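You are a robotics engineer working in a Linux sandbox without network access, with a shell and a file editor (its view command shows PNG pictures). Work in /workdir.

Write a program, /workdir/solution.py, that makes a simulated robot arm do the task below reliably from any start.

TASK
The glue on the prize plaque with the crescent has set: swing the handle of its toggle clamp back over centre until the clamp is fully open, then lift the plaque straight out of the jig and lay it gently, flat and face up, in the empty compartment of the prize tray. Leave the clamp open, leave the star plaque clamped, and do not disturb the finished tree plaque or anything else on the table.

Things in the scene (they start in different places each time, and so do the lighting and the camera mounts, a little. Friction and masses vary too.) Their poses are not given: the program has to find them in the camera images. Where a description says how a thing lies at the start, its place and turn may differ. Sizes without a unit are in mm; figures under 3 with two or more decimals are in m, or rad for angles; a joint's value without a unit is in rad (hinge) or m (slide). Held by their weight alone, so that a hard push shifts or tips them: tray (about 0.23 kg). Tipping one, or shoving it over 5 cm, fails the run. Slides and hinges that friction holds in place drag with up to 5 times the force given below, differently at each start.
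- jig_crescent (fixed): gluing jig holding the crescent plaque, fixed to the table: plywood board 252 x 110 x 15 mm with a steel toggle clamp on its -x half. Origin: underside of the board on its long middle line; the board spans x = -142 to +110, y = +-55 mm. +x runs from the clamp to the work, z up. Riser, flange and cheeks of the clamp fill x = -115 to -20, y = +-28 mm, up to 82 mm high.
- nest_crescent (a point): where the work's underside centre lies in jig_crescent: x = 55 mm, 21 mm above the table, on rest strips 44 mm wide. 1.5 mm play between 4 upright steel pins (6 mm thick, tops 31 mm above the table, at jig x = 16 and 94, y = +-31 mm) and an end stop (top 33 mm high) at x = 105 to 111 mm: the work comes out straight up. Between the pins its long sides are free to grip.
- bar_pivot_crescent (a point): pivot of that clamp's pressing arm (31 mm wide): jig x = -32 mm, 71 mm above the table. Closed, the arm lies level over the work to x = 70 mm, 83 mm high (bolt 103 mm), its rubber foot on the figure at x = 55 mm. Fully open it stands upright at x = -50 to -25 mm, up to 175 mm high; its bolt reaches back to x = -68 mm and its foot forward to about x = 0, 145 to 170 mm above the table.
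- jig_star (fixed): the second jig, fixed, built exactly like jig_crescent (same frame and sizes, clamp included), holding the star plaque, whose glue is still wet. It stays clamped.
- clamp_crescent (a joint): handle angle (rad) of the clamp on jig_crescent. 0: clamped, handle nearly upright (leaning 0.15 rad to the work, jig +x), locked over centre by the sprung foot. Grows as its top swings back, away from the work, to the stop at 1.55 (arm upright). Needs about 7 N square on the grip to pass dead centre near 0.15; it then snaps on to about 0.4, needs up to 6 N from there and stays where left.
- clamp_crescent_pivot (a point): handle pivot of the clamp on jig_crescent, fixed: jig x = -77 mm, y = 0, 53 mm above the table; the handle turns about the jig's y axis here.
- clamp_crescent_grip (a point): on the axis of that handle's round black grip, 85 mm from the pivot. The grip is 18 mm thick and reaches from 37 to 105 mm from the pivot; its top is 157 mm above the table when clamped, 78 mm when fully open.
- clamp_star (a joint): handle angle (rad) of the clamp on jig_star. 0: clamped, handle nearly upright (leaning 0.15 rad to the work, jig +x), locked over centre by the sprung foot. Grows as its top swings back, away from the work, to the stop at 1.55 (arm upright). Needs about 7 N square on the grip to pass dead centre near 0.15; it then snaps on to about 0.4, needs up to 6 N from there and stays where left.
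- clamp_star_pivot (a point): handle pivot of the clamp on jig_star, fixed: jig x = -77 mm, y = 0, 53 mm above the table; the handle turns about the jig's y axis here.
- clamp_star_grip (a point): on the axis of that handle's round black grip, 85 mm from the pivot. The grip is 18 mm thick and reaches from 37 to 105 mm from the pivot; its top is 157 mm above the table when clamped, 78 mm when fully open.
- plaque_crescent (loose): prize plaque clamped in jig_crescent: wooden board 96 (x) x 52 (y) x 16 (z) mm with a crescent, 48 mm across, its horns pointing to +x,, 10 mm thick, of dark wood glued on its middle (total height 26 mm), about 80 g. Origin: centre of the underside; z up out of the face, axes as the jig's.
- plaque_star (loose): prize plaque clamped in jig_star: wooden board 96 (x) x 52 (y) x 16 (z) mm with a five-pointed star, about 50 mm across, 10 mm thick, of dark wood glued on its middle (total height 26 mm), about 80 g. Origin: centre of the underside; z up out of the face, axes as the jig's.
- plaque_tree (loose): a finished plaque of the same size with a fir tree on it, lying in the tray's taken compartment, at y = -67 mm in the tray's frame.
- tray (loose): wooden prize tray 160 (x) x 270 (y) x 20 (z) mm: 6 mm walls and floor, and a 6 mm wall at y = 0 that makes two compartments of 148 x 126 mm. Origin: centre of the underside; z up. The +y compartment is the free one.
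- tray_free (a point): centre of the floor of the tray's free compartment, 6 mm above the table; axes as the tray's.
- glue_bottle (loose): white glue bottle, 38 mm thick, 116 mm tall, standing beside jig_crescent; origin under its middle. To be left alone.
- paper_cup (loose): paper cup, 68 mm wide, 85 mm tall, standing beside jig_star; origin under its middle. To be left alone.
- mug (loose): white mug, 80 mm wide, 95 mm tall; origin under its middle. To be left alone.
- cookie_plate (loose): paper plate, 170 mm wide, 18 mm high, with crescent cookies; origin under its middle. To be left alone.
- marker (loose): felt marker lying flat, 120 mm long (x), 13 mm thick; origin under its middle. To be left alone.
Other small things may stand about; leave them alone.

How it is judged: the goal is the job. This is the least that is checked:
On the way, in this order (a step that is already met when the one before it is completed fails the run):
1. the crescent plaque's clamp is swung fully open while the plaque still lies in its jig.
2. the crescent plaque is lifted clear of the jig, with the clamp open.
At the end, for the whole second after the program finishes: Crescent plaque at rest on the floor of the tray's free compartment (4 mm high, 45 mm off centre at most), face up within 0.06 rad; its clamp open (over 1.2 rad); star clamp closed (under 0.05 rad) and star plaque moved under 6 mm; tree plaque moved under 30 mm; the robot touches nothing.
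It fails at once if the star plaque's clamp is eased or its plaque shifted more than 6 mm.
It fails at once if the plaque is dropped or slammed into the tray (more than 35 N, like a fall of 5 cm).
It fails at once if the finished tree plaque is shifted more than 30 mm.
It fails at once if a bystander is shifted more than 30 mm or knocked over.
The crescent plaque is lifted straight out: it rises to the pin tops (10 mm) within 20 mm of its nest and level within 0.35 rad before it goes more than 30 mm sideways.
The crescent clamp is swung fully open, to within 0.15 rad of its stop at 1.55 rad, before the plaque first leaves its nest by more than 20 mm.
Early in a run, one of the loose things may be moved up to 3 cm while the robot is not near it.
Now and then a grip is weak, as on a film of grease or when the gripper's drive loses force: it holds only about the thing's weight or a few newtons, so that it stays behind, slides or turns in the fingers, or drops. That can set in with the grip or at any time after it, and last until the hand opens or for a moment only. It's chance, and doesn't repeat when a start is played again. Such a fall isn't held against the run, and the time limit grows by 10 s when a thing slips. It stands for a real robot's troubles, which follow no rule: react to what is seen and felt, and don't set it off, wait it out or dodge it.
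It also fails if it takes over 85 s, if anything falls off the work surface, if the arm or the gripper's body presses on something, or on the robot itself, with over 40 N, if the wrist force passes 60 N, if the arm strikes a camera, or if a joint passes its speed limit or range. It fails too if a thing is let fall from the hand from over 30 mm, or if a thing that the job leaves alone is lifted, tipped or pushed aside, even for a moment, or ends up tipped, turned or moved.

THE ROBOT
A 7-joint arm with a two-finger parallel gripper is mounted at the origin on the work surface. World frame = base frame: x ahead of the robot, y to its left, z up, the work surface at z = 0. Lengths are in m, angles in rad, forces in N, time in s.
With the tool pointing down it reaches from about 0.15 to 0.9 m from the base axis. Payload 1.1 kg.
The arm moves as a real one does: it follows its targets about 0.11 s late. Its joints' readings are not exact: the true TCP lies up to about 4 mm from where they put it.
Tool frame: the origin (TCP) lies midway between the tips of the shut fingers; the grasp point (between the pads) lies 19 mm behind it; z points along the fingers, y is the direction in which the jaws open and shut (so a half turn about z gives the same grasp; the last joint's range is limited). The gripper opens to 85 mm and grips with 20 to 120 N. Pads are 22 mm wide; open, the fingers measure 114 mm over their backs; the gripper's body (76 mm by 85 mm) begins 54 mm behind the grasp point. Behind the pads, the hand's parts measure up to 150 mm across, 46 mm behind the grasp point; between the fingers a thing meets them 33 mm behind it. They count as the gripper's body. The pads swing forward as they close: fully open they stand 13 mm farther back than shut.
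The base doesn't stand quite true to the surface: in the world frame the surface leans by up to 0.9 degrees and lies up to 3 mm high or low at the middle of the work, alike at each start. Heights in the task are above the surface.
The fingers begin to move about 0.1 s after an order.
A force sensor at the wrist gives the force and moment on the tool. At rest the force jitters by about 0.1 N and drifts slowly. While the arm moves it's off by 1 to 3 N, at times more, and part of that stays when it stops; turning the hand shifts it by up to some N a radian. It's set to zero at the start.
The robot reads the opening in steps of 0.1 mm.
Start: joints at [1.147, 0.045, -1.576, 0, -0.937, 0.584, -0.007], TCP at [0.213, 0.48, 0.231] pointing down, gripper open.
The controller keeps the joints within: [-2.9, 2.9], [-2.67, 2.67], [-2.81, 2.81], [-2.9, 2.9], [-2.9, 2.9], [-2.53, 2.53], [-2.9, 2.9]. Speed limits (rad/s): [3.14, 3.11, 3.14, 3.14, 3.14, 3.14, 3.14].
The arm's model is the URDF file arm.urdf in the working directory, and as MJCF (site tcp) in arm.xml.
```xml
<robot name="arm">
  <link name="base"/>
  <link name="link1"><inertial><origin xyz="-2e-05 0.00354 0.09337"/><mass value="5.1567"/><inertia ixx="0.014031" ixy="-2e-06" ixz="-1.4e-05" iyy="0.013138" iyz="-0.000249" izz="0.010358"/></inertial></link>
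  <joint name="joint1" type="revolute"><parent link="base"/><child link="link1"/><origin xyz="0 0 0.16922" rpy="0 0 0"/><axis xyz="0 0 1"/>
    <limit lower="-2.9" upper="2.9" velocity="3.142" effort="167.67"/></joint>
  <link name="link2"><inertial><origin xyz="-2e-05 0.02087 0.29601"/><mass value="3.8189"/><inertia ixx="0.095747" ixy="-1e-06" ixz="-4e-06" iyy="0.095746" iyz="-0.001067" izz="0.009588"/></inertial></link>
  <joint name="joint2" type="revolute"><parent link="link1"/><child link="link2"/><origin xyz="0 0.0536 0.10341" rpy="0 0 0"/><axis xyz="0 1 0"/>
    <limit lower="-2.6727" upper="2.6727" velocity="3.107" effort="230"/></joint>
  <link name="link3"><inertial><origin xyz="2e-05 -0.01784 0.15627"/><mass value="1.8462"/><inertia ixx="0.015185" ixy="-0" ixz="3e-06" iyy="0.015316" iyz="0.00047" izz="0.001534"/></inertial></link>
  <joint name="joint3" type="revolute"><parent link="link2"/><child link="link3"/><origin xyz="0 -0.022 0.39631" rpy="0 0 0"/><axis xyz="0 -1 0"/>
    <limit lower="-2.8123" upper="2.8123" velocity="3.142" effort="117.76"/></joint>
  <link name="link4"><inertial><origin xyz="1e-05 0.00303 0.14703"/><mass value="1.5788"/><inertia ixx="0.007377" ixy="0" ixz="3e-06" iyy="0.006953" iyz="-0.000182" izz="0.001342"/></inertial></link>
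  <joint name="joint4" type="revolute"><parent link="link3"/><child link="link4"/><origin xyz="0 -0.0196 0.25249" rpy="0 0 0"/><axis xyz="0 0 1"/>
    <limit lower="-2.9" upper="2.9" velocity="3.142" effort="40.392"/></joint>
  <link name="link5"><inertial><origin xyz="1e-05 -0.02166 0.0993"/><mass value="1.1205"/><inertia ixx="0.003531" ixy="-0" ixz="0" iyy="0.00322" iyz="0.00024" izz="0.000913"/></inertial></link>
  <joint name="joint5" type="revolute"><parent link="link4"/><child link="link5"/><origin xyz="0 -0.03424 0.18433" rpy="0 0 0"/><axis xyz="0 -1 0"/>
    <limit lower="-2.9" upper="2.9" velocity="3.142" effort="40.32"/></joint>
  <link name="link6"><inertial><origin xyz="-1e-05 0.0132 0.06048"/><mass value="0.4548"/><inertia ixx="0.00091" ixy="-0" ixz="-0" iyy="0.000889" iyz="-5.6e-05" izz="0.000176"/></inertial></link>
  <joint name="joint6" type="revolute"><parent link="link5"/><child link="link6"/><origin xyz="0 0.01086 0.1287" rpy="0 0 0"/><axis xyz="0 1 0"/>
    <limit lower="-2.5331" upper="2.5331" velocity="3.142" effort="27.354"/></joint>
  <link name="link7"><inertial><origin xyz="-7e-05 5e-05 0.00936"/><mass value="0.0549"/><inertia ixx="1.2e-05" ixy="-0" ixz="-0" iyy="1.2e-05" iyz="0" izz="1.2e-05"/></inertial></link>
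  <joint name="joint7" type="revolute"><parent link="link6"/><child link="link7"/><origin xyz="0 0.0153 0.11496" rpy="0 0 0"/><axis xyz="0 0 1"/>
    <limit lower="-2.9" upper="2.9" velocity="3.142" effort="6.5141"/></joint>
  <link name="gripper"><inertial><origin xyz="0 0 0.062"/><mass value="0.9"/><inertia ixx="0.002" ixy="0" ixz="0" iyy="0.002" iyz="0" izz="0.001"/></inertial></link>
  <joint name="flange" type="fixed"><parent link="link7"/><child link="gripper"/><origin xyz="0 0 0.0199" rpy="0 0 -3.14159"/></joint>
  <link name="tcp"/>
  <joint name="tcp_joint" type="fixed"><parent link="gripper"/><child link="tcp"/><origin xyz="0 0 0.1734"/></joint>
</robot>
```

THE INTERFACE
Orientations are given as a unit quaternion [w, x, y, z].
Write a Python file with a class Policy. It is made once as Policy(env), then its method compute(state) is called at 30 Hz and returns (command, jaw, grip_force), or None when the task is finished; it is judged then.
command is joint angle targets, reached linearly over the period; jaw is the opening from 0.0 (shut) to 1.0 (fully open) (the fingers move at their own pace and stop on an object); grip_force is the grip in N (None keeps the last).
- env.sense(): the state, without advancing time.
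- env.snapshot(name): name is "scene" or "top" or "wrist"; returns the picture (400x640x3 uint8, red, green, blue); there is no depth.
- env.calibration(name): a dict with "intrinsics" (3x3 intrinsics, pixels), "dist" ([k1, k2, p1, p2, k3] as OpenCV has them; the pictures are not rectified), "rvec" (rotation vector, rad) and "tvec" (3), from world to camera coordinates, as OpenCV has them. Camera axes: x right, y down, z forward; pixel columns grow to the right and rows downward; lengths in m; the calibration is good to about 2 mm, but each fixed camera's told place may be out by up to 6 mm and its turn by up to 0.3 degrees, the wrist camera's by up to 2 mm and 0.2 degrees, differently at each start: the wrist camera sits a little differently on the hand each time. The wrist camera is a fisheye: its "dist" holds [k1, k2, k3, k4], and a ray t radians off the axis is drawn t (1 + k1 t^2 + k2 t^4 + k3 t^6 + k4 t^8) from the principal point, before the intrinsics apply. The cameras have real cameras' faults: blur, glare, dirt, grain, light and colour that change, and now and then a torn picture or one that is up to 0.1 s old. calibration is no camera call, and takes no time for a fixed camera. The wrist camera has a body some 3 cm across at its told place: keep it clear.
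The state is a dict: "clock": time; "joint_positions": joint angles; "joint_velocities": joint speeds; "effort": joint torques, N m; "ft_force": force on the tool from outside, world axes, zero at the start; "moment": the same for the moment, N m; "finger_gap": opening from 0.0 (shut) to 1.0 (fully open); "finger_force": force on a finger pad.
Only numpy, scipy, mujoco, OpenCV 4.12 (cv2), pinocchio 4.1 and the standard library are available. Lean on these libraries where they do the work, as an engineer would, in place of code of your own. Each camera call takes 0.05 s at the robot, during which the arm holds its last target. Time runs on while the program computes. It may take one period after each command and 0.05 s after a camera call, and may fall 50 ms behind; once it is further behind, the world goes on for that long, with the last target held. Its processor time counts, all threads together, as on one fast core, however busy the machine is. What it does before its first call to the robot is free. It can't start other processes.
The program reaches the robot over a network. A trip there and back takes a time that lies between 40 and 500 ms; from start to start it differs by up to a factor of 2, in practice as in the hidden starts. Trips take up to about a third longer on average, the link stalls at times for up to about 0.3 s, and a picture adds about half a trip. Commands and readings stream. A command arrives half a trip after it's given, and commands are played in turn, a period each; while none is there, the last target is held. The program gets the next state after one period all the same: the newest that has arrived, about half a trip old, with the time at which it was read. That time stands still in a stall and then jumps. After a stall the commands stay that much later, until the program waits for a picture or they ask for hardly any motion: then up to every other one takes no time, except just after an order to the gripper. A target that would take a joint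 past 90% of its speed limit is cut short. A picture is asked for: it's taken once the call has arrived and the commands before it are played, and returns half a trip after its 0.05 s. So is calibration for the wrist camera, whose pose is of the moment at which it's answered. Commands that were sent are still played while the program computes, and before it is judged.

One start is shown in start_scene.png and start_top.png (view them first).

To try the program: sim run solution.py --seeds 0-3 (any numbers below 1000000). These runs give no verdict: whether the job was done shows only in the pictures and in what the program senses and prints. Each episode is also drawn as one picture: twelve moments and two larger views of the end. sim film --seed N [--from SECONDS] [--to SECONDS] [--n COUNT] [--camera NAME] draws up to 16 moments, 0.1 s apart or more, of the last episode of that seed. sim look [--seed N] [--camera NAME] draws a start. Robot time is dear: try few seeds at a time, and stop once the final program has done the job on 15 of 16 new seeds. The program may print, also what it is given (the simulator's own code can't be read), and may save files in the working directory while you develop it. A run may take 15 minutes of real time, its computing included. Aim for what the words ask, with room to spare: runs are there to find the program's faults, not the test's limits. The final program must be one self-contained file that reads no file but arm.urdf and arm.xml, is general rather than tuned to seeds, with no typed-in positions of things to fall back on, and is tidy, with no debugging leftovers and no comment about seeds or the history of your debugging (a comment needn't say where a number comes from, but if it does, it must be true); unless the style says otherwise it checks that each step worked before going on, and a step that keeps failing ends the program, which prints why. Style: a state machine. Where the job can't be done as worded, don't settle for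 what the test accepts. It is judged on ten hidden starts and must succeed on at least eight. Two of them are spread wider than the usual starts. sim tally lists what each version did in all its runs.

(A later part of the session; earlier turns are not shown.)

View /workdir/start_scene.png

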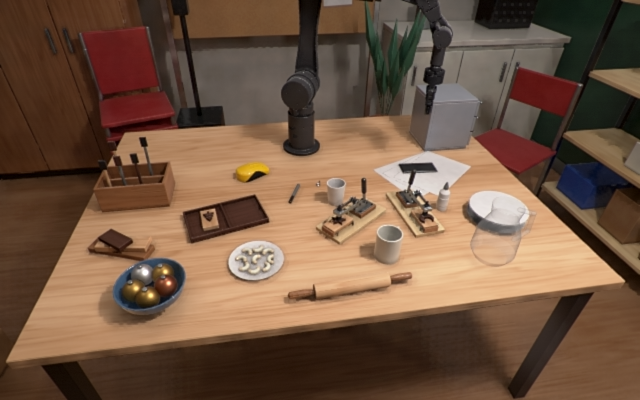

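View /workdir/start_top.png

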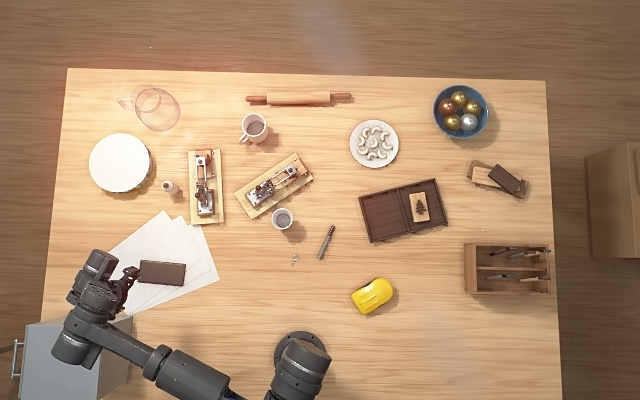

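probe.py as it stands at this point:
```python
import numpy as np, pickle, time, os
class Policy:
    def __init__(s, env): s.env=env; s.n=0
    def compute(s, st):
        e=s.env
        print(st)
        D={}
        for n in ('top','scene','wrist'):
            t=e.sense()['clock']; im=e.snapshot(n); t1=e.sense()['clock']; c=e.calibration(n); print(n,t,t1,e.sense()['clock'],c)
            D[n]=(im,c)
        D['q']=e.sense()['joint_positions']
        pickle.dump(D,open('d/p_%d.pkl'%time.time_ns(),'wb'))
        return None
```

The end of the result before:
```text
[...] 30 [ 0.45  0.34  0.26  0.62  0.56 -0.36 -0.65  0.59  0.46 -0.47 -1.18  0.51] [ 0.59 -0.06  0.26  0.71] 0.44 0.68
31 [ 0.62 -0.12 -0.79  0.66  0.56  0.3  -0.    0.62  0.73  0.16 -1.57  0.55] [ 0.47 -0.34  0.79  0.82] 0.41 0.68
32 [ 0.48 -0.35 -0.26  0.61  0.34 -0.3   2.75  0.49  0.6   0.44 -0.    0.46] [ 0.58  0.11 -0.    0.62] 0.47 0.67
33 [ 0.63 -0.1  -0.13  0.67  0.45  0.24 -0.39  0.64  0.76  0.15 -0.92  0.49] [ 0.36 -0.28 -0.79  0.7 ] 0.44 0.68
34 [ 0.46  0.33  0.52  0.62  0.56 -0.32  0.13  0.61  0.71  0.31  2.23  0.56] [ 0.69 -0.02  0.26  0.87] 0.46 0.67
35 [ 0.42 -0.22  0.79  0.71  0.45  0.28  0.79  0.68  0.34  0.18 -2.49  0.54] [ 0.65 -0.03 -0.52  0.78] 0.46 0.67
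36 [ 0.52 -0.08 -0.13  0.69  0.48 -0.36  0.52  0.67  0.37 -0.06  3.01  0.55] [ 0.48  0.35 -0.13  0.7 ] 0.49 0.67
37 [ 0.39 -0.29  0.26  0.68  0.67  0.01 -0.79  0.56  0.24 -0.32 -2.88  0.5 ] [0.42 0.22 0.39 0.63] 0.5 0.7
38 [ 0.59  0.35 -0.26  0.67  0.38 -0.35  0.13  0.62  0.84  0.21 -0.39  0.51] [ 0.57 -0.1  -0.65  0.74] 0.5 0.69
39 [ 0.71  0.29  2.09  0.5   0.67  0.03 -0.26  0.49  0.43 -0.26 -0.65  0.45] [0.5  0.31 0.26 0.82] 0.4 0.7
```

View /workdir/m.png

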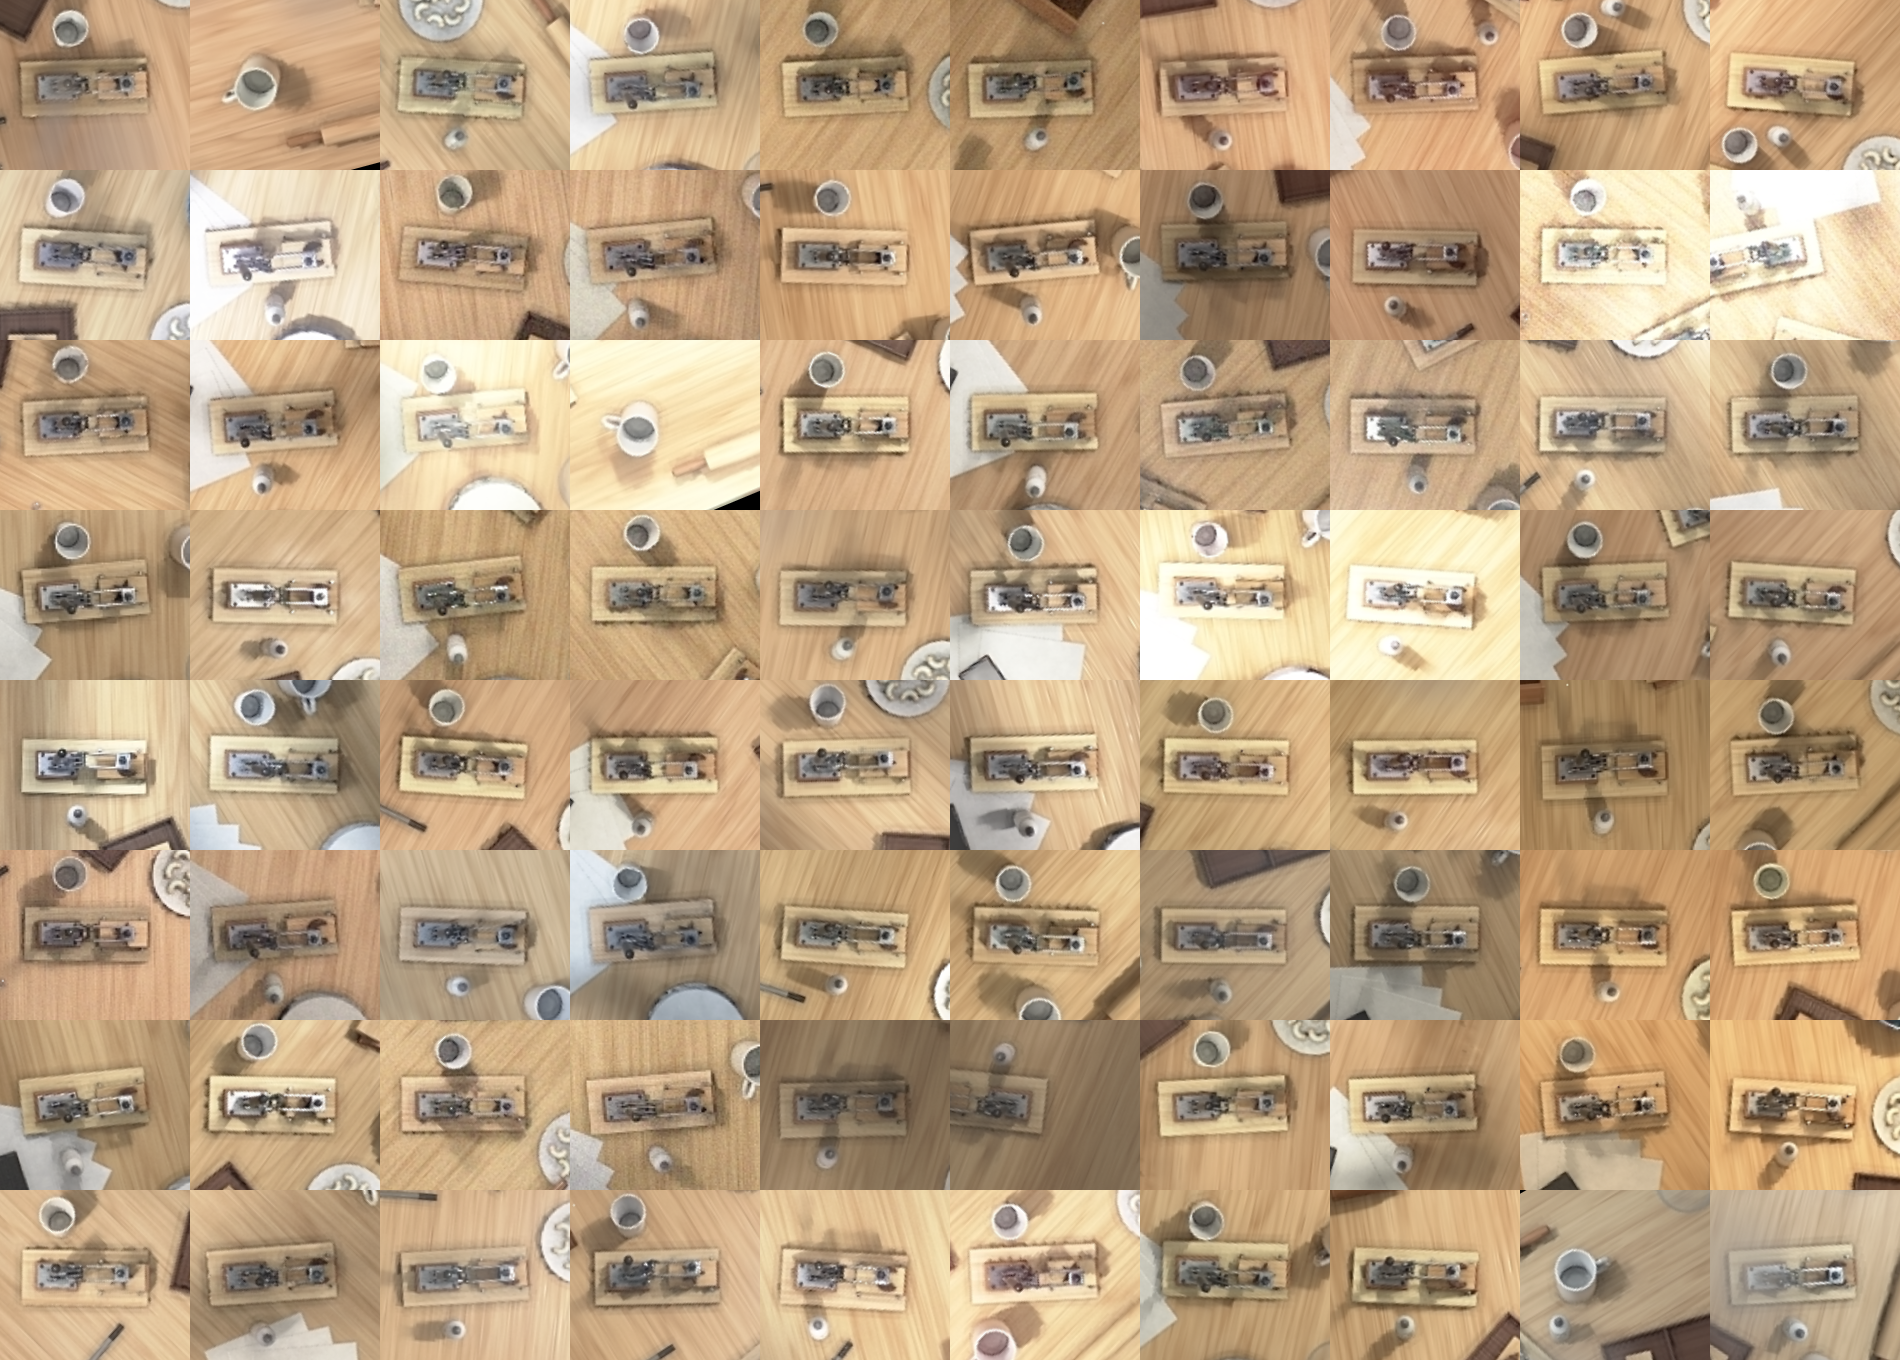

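```bash
cd /workdir; cat > probe.py <<'E'
import numpy as np, pickle, time, cv2, mujoco
from scipy.spatial.transform import Rotation as Rot
E
sed -n '/^def ortho/,/^if __name__/p' c.py | head -n -1 >> probe.py; cat >> probe.py <<'E'
m=mujoco.MjModel.from_xml_path('arm.xml');d=mujoco.MjData(m)
def fk(q):
    d.qpos[:]=q;mujoco.mj_kinematics(m,d);mujoco.mj_comPos(m,d);return d.site_xpos[0].copy(),d.site_xmat[0].reshape(3,3).copy()
def tool(yaw,pitch): return Rot.from_euler('ZY',[yaw,pitch]).as_matrix()@np.diag([1,-1,-1.])
def ik(x,q,q0):
    q=q.copy();J=np.zeros((6,7));R=tool(x[3],x[4])
    for i in range(3):
        p,Rq=fk(q);mujoco.mj_jacSite(m,d,J[:3],J[3:],0)
        e=np.r_[x[:3]-p,Rot.from_matrix(R@Rq.T).as_rotvec()]
        Ji=J.T@np.linalg.inv(J@J.T+1e-5*np.eye(6))
        q+=Ji@e+(0.03*(np.eye(7)-Ji@J)@((q0-q)*[0,0,0,1,1,1,0]) if i==0 else 0)
    return q
class Policy:
    def __init__(s, env): s.env=env; s.g=s.run(); s.jaw=1.
    def compute(s, st):
        s.st=st; return next(s.g,None)
    def move(s,x):
        x=np.array(x);a=s.x.copy();T=max(.6,np.linalg.norm(x[:3]-a[:3])/.3,abs(x[3:]-a[3:]).max()/1.0);n=int(T*30)
        for i in range(1,n+13):
            u=min(i/n,1);s.x=a+(x-a)*u**3*(10-15*u+6*u*u);s.q=ik(s.x,s.q,s.q0);yield s.q,s.jaw,40
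    def run(s):
        e=s.env;s.q=s.st['joint_positions'].copy();s.q0=s.q.copy();p,R=fk(s.q);s.x=np.r_[p,np.arctan2(R[1,0],R[0,0]),0]
        D={n:(e.snapshot(n),e.calibration(n)) for n in ('top','scene','wrist')}
        J,T=find(*D['top']);D['J']=J;D['T']=T;D['V']=[]
        def snap(k):
            im=e.snapshot('wrist');c=e.calibration('wrist');st=e.sense();q=st['joint_positions'];p,R=fk(q)
            Rc=cv2.Rodrigues(c['rvec'])[0];C=-Rc.T@c['tvec']
            print(k,q.round(2),(1e3*(p-s.x[:3])).round(1),(1e3*R.T@(C-p)).round(1),Rot.from_matrix(R.T@Rc.T).as_rotvec().round(4),st['ft_force'].round(1))
            D['V'].append((k,im,c,q))
        for k in np.argsort(-J[:2,1]):
            j=J[k];c,n=np.cos(j[2]),np.sin(j[2])
            for x,y,z,yaw,pt in [(-.045,0,.185,0,0),(-.06,0,.19,0,.5),(.055,0,.125,0,0),(0,0,.185,-1.57*np.sign(j[2]),0)]:
                yield from s.move([j[0]+c*x-n*y,j[1]+n*x+c*y,z,j[2]+yaw,pt]);snap(k)
        yield from s.move([T[0,0]-.05,T[0,1],.2,T[0,2],0]);snap(2)
        pickle.dump(D,open('d/v_%d.pkl'%time.time_ns(),'wb'))
E
time sim run probe.py --seeds 4-5; python -c "
import cv2,numpy as np,pickle,glob
I=[v[1][20:340,160:480] for f in sorted(glob.glob('d/v_*')) for v in pickle.load(open(f,'rb'))['V']]
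cv2.imwrite('m.png',np.vstack([np.hstack(I[i:i+6]) for i in (0,6,12)])[...,::-1])"
```

View /workdir/m.png

```text
seed 4: ran (19.71 s, 0.71 s of it while the program computed)
  peaks (forces smoothed over 0.04 s; joint_speed as a share of its limit): {'wrist_N': 1.19, 'joint_speed': 0.64}
  printed:
    0 [ 0.02  0.17 -1.54  0.   -0.87  0.56  0.42] [-0.1  0.4  0.1] [  75.5  -10.7 -143. ] [-0.2333 -0.2339  1.5573] [0.3 0.8 0. ]
    0 [-0.08  0.53 -1.13  0.16 -1.05  0.91  0.34] [-0.1 -0.2  1.6] [  75.5  -10.7 -143.1] [-0.2332 -0.2339  1.5573] [0.7 0.6 0. ]
    0 [-0.04  0.44 -1.33  0.   -0.87  0.5   0.35] [0.1 0.1 0. ] [  75.5  -10.7 -143. ] [-0.2333 -0.2339  1.5573] [ 0.1  0.9 -0.1]
    0 [-0.01  0.28 -1.41  0.   -0.92  0.53 -1.18] [-0.5  0.1 -0.1] [  75.5  -10.7 -143. ] [-0.2333 -0.2339  1.5573] [ 0.2  0.1 -0. ]
    1 [-0.44  0.09 -1.63 -0.   -0.92  0.51  0.21] [-0.1 -0.1  0. ] [  75.5  -10.7 -143. ] [-0.2333 -0.2339  1.5573] [0.3 1.  0.1]
    1 [-0.5   0.46 -1.22  0.08 -1.07  0.89  0.17] [-0.4 -0.1  0.9] [  75.5  -10.7 -143. ] [-0.2333 -0.2339  1.5573] [0.6 0.4 0.2]
    1 [-0.48  0.37 -1.42  0.   -0.87  0.48  0.18] [ 0.4 -0.1  0. ] [  75.5  -10.7 -143. ] [-0.2333 -0.2339  1.5573] [0.1 1.  0.2]
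    1 [-0.46  0.19 -1.51  0.   -0.92  0.52 -1.38] [-0.3  0.2 -0.1] [  75.5  -10.7 -143. ] [-0.2333 -0.2339  1.5573] [ 0.1 -0.1  0.2]
    2 [ 0.61  0.04 -1.64 -0.   -0.91  0.55  0.61] [-0.  -0.2 -0. ] [  75.5  -10.7 -143. ] [-0.2333 -0.2339  1.5573] [-0.   0.4 -0.1]
seed 5: ran (19.58 s, 0.75 s of it while the program computed)
  peaks (forces smoothed over 0.04 s; joint_speed as a share of its limit): {'wrist_N': 1.3, 'joint_speed': 0.71}
  printed:
    1 [ 0.71  0.3  -1.39  0.   -0.88  0.58  0.97] [-0.2  0.1  0.1] [  75.5  -10.7 -143. ] [-0.2333 -0.2339  1.5573] [ 0.5 -0.2  0. ]
    1 [ 0.5   0.55 -1.1   0.35 -1.01  0.83  0.79] [ 0.1 -0.3  1.2] [  75.5  -10.7 -143. ] [-0.2333 -0.2339  1.5573] [ 1.1 -0.4 -0.4]
    1 [ 0.59  0.5  -1.25  0.   -0.88  0.52  0.85] [-0.   0.2  0.1] [  75.5  -10.7 -143. ] [-0.2333 -0.2339  1.5573] [ 0.5 -0.3  0. ]
    1 [ 0.65  0.37 -1.29 -0.   -0.93  0.55 -0.66] [-0.3 -0.2 -0.1] [  75.5  -10.7 -143. ] [-0.2333 -0.2339  1.5573] [ 0.1 -0.1 -0.1]
    0 [-0.52  0.37 -1.29 -0.   -0.9   0.58 -0.13] [-0.2  0.   0. ] [  75.5  -10.7 -143. ] [-0.2333 -0.2339  1.5573] [ 0.7 -0.3 -0. ]
    0 [-0.49  0.78 -0.75 -0.05 -1.06  1.04 -0.11] [-0.1 -0.   1.1] [  75.5  -10.7 -143.1] [-0.2332 -0.2338  1.5573] [ 1.4 -0.4 -0.5]
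    0 [-0.5   0.67 -0.99 -0.   -0.92  0.56 -0.11] [ 0.  -0.1 -0. ] [  75.5  -10.7 -143. ] [-0.2333 -0.2339  1.5573] [ 0.7 -0.3 -0.2]
    0 [-0.51  0.5  -1.12 -0.   -0.96  0.57 -1.69] [-0.1  0.  -0. ] [  75.5  -10.7 -143. ] [-0.2333 -0.2339  1.5573] [ 0.2 -0.2 -0. ]
    2 [-0.13  0.12 -1.56  0.   -0.97  0.5   0.27] [-0.  0. -0.] [  75.5  -10.7 -143. ] [-0.2333 -0.2339  1.5573] [ 0.6 -0.6 -0.2]
seed 4 drawn, picture: /workdir/pics/film_3_4.png
seed 5 drawn, picture: /workdir/pics/film_3_5.png
2 run

real	0m22.725s
user	0m0.024s
sys	0m0.008s
```

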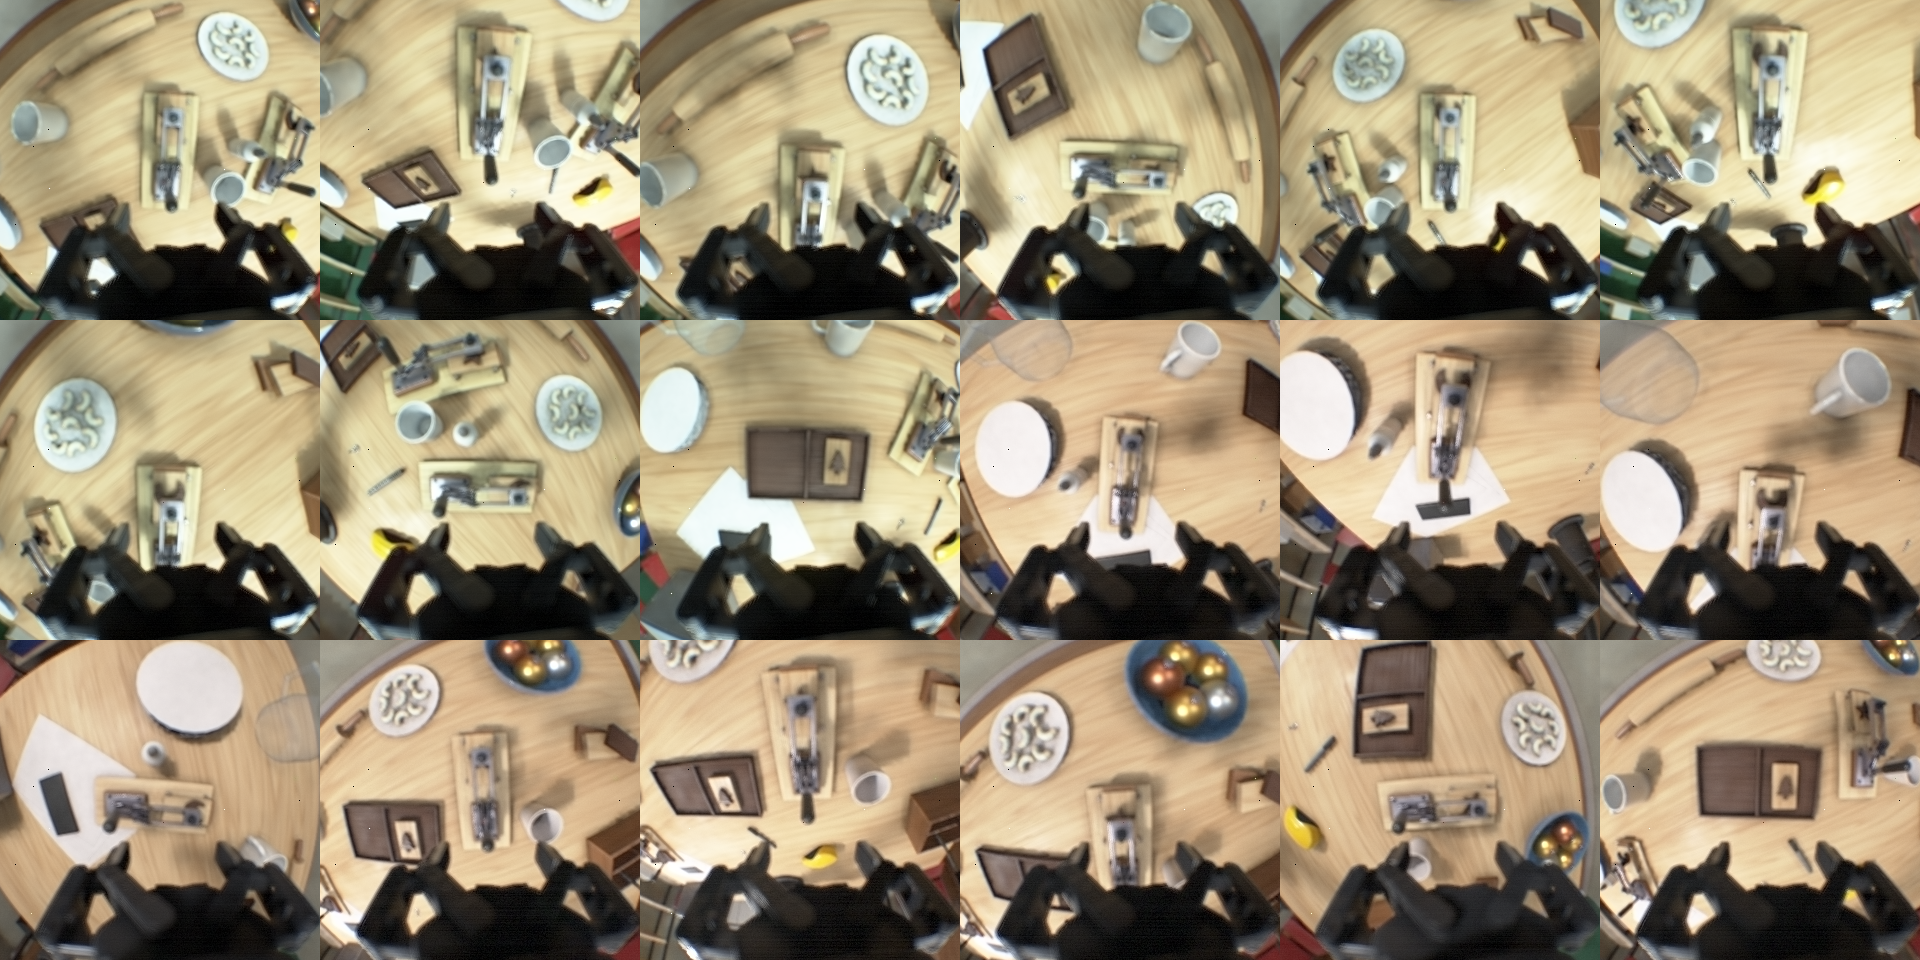

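```bash
cd /workdir; python -c "
import cv2,numpy as np,pickle,glob
V=[v[1][20:340,160:480] for f in sorted(glob.glob('d/v_*')) for v in pickle.load(open(f,'rb'))['V']]
C=[(1,170,100),(5,170,100),(10,170,110),(14,160,105),(3,160,165),(7,150,110),(11,170,200),(15,160,200)]
I=[cv2.resize(V[k][y-85:y+85,x-65:x+65],None,fx=3.8,fy=3.8,interpolation=cv2.INTER_CUBIC) for k,x,y in C]
cv2.imwrite('m.png',np.vstack([np.hstack(I[i:i+4]) for i in (0,4)])[...,::-1])"
```

View /workdir/m.png

View /workdir/pics/film_3_4.png

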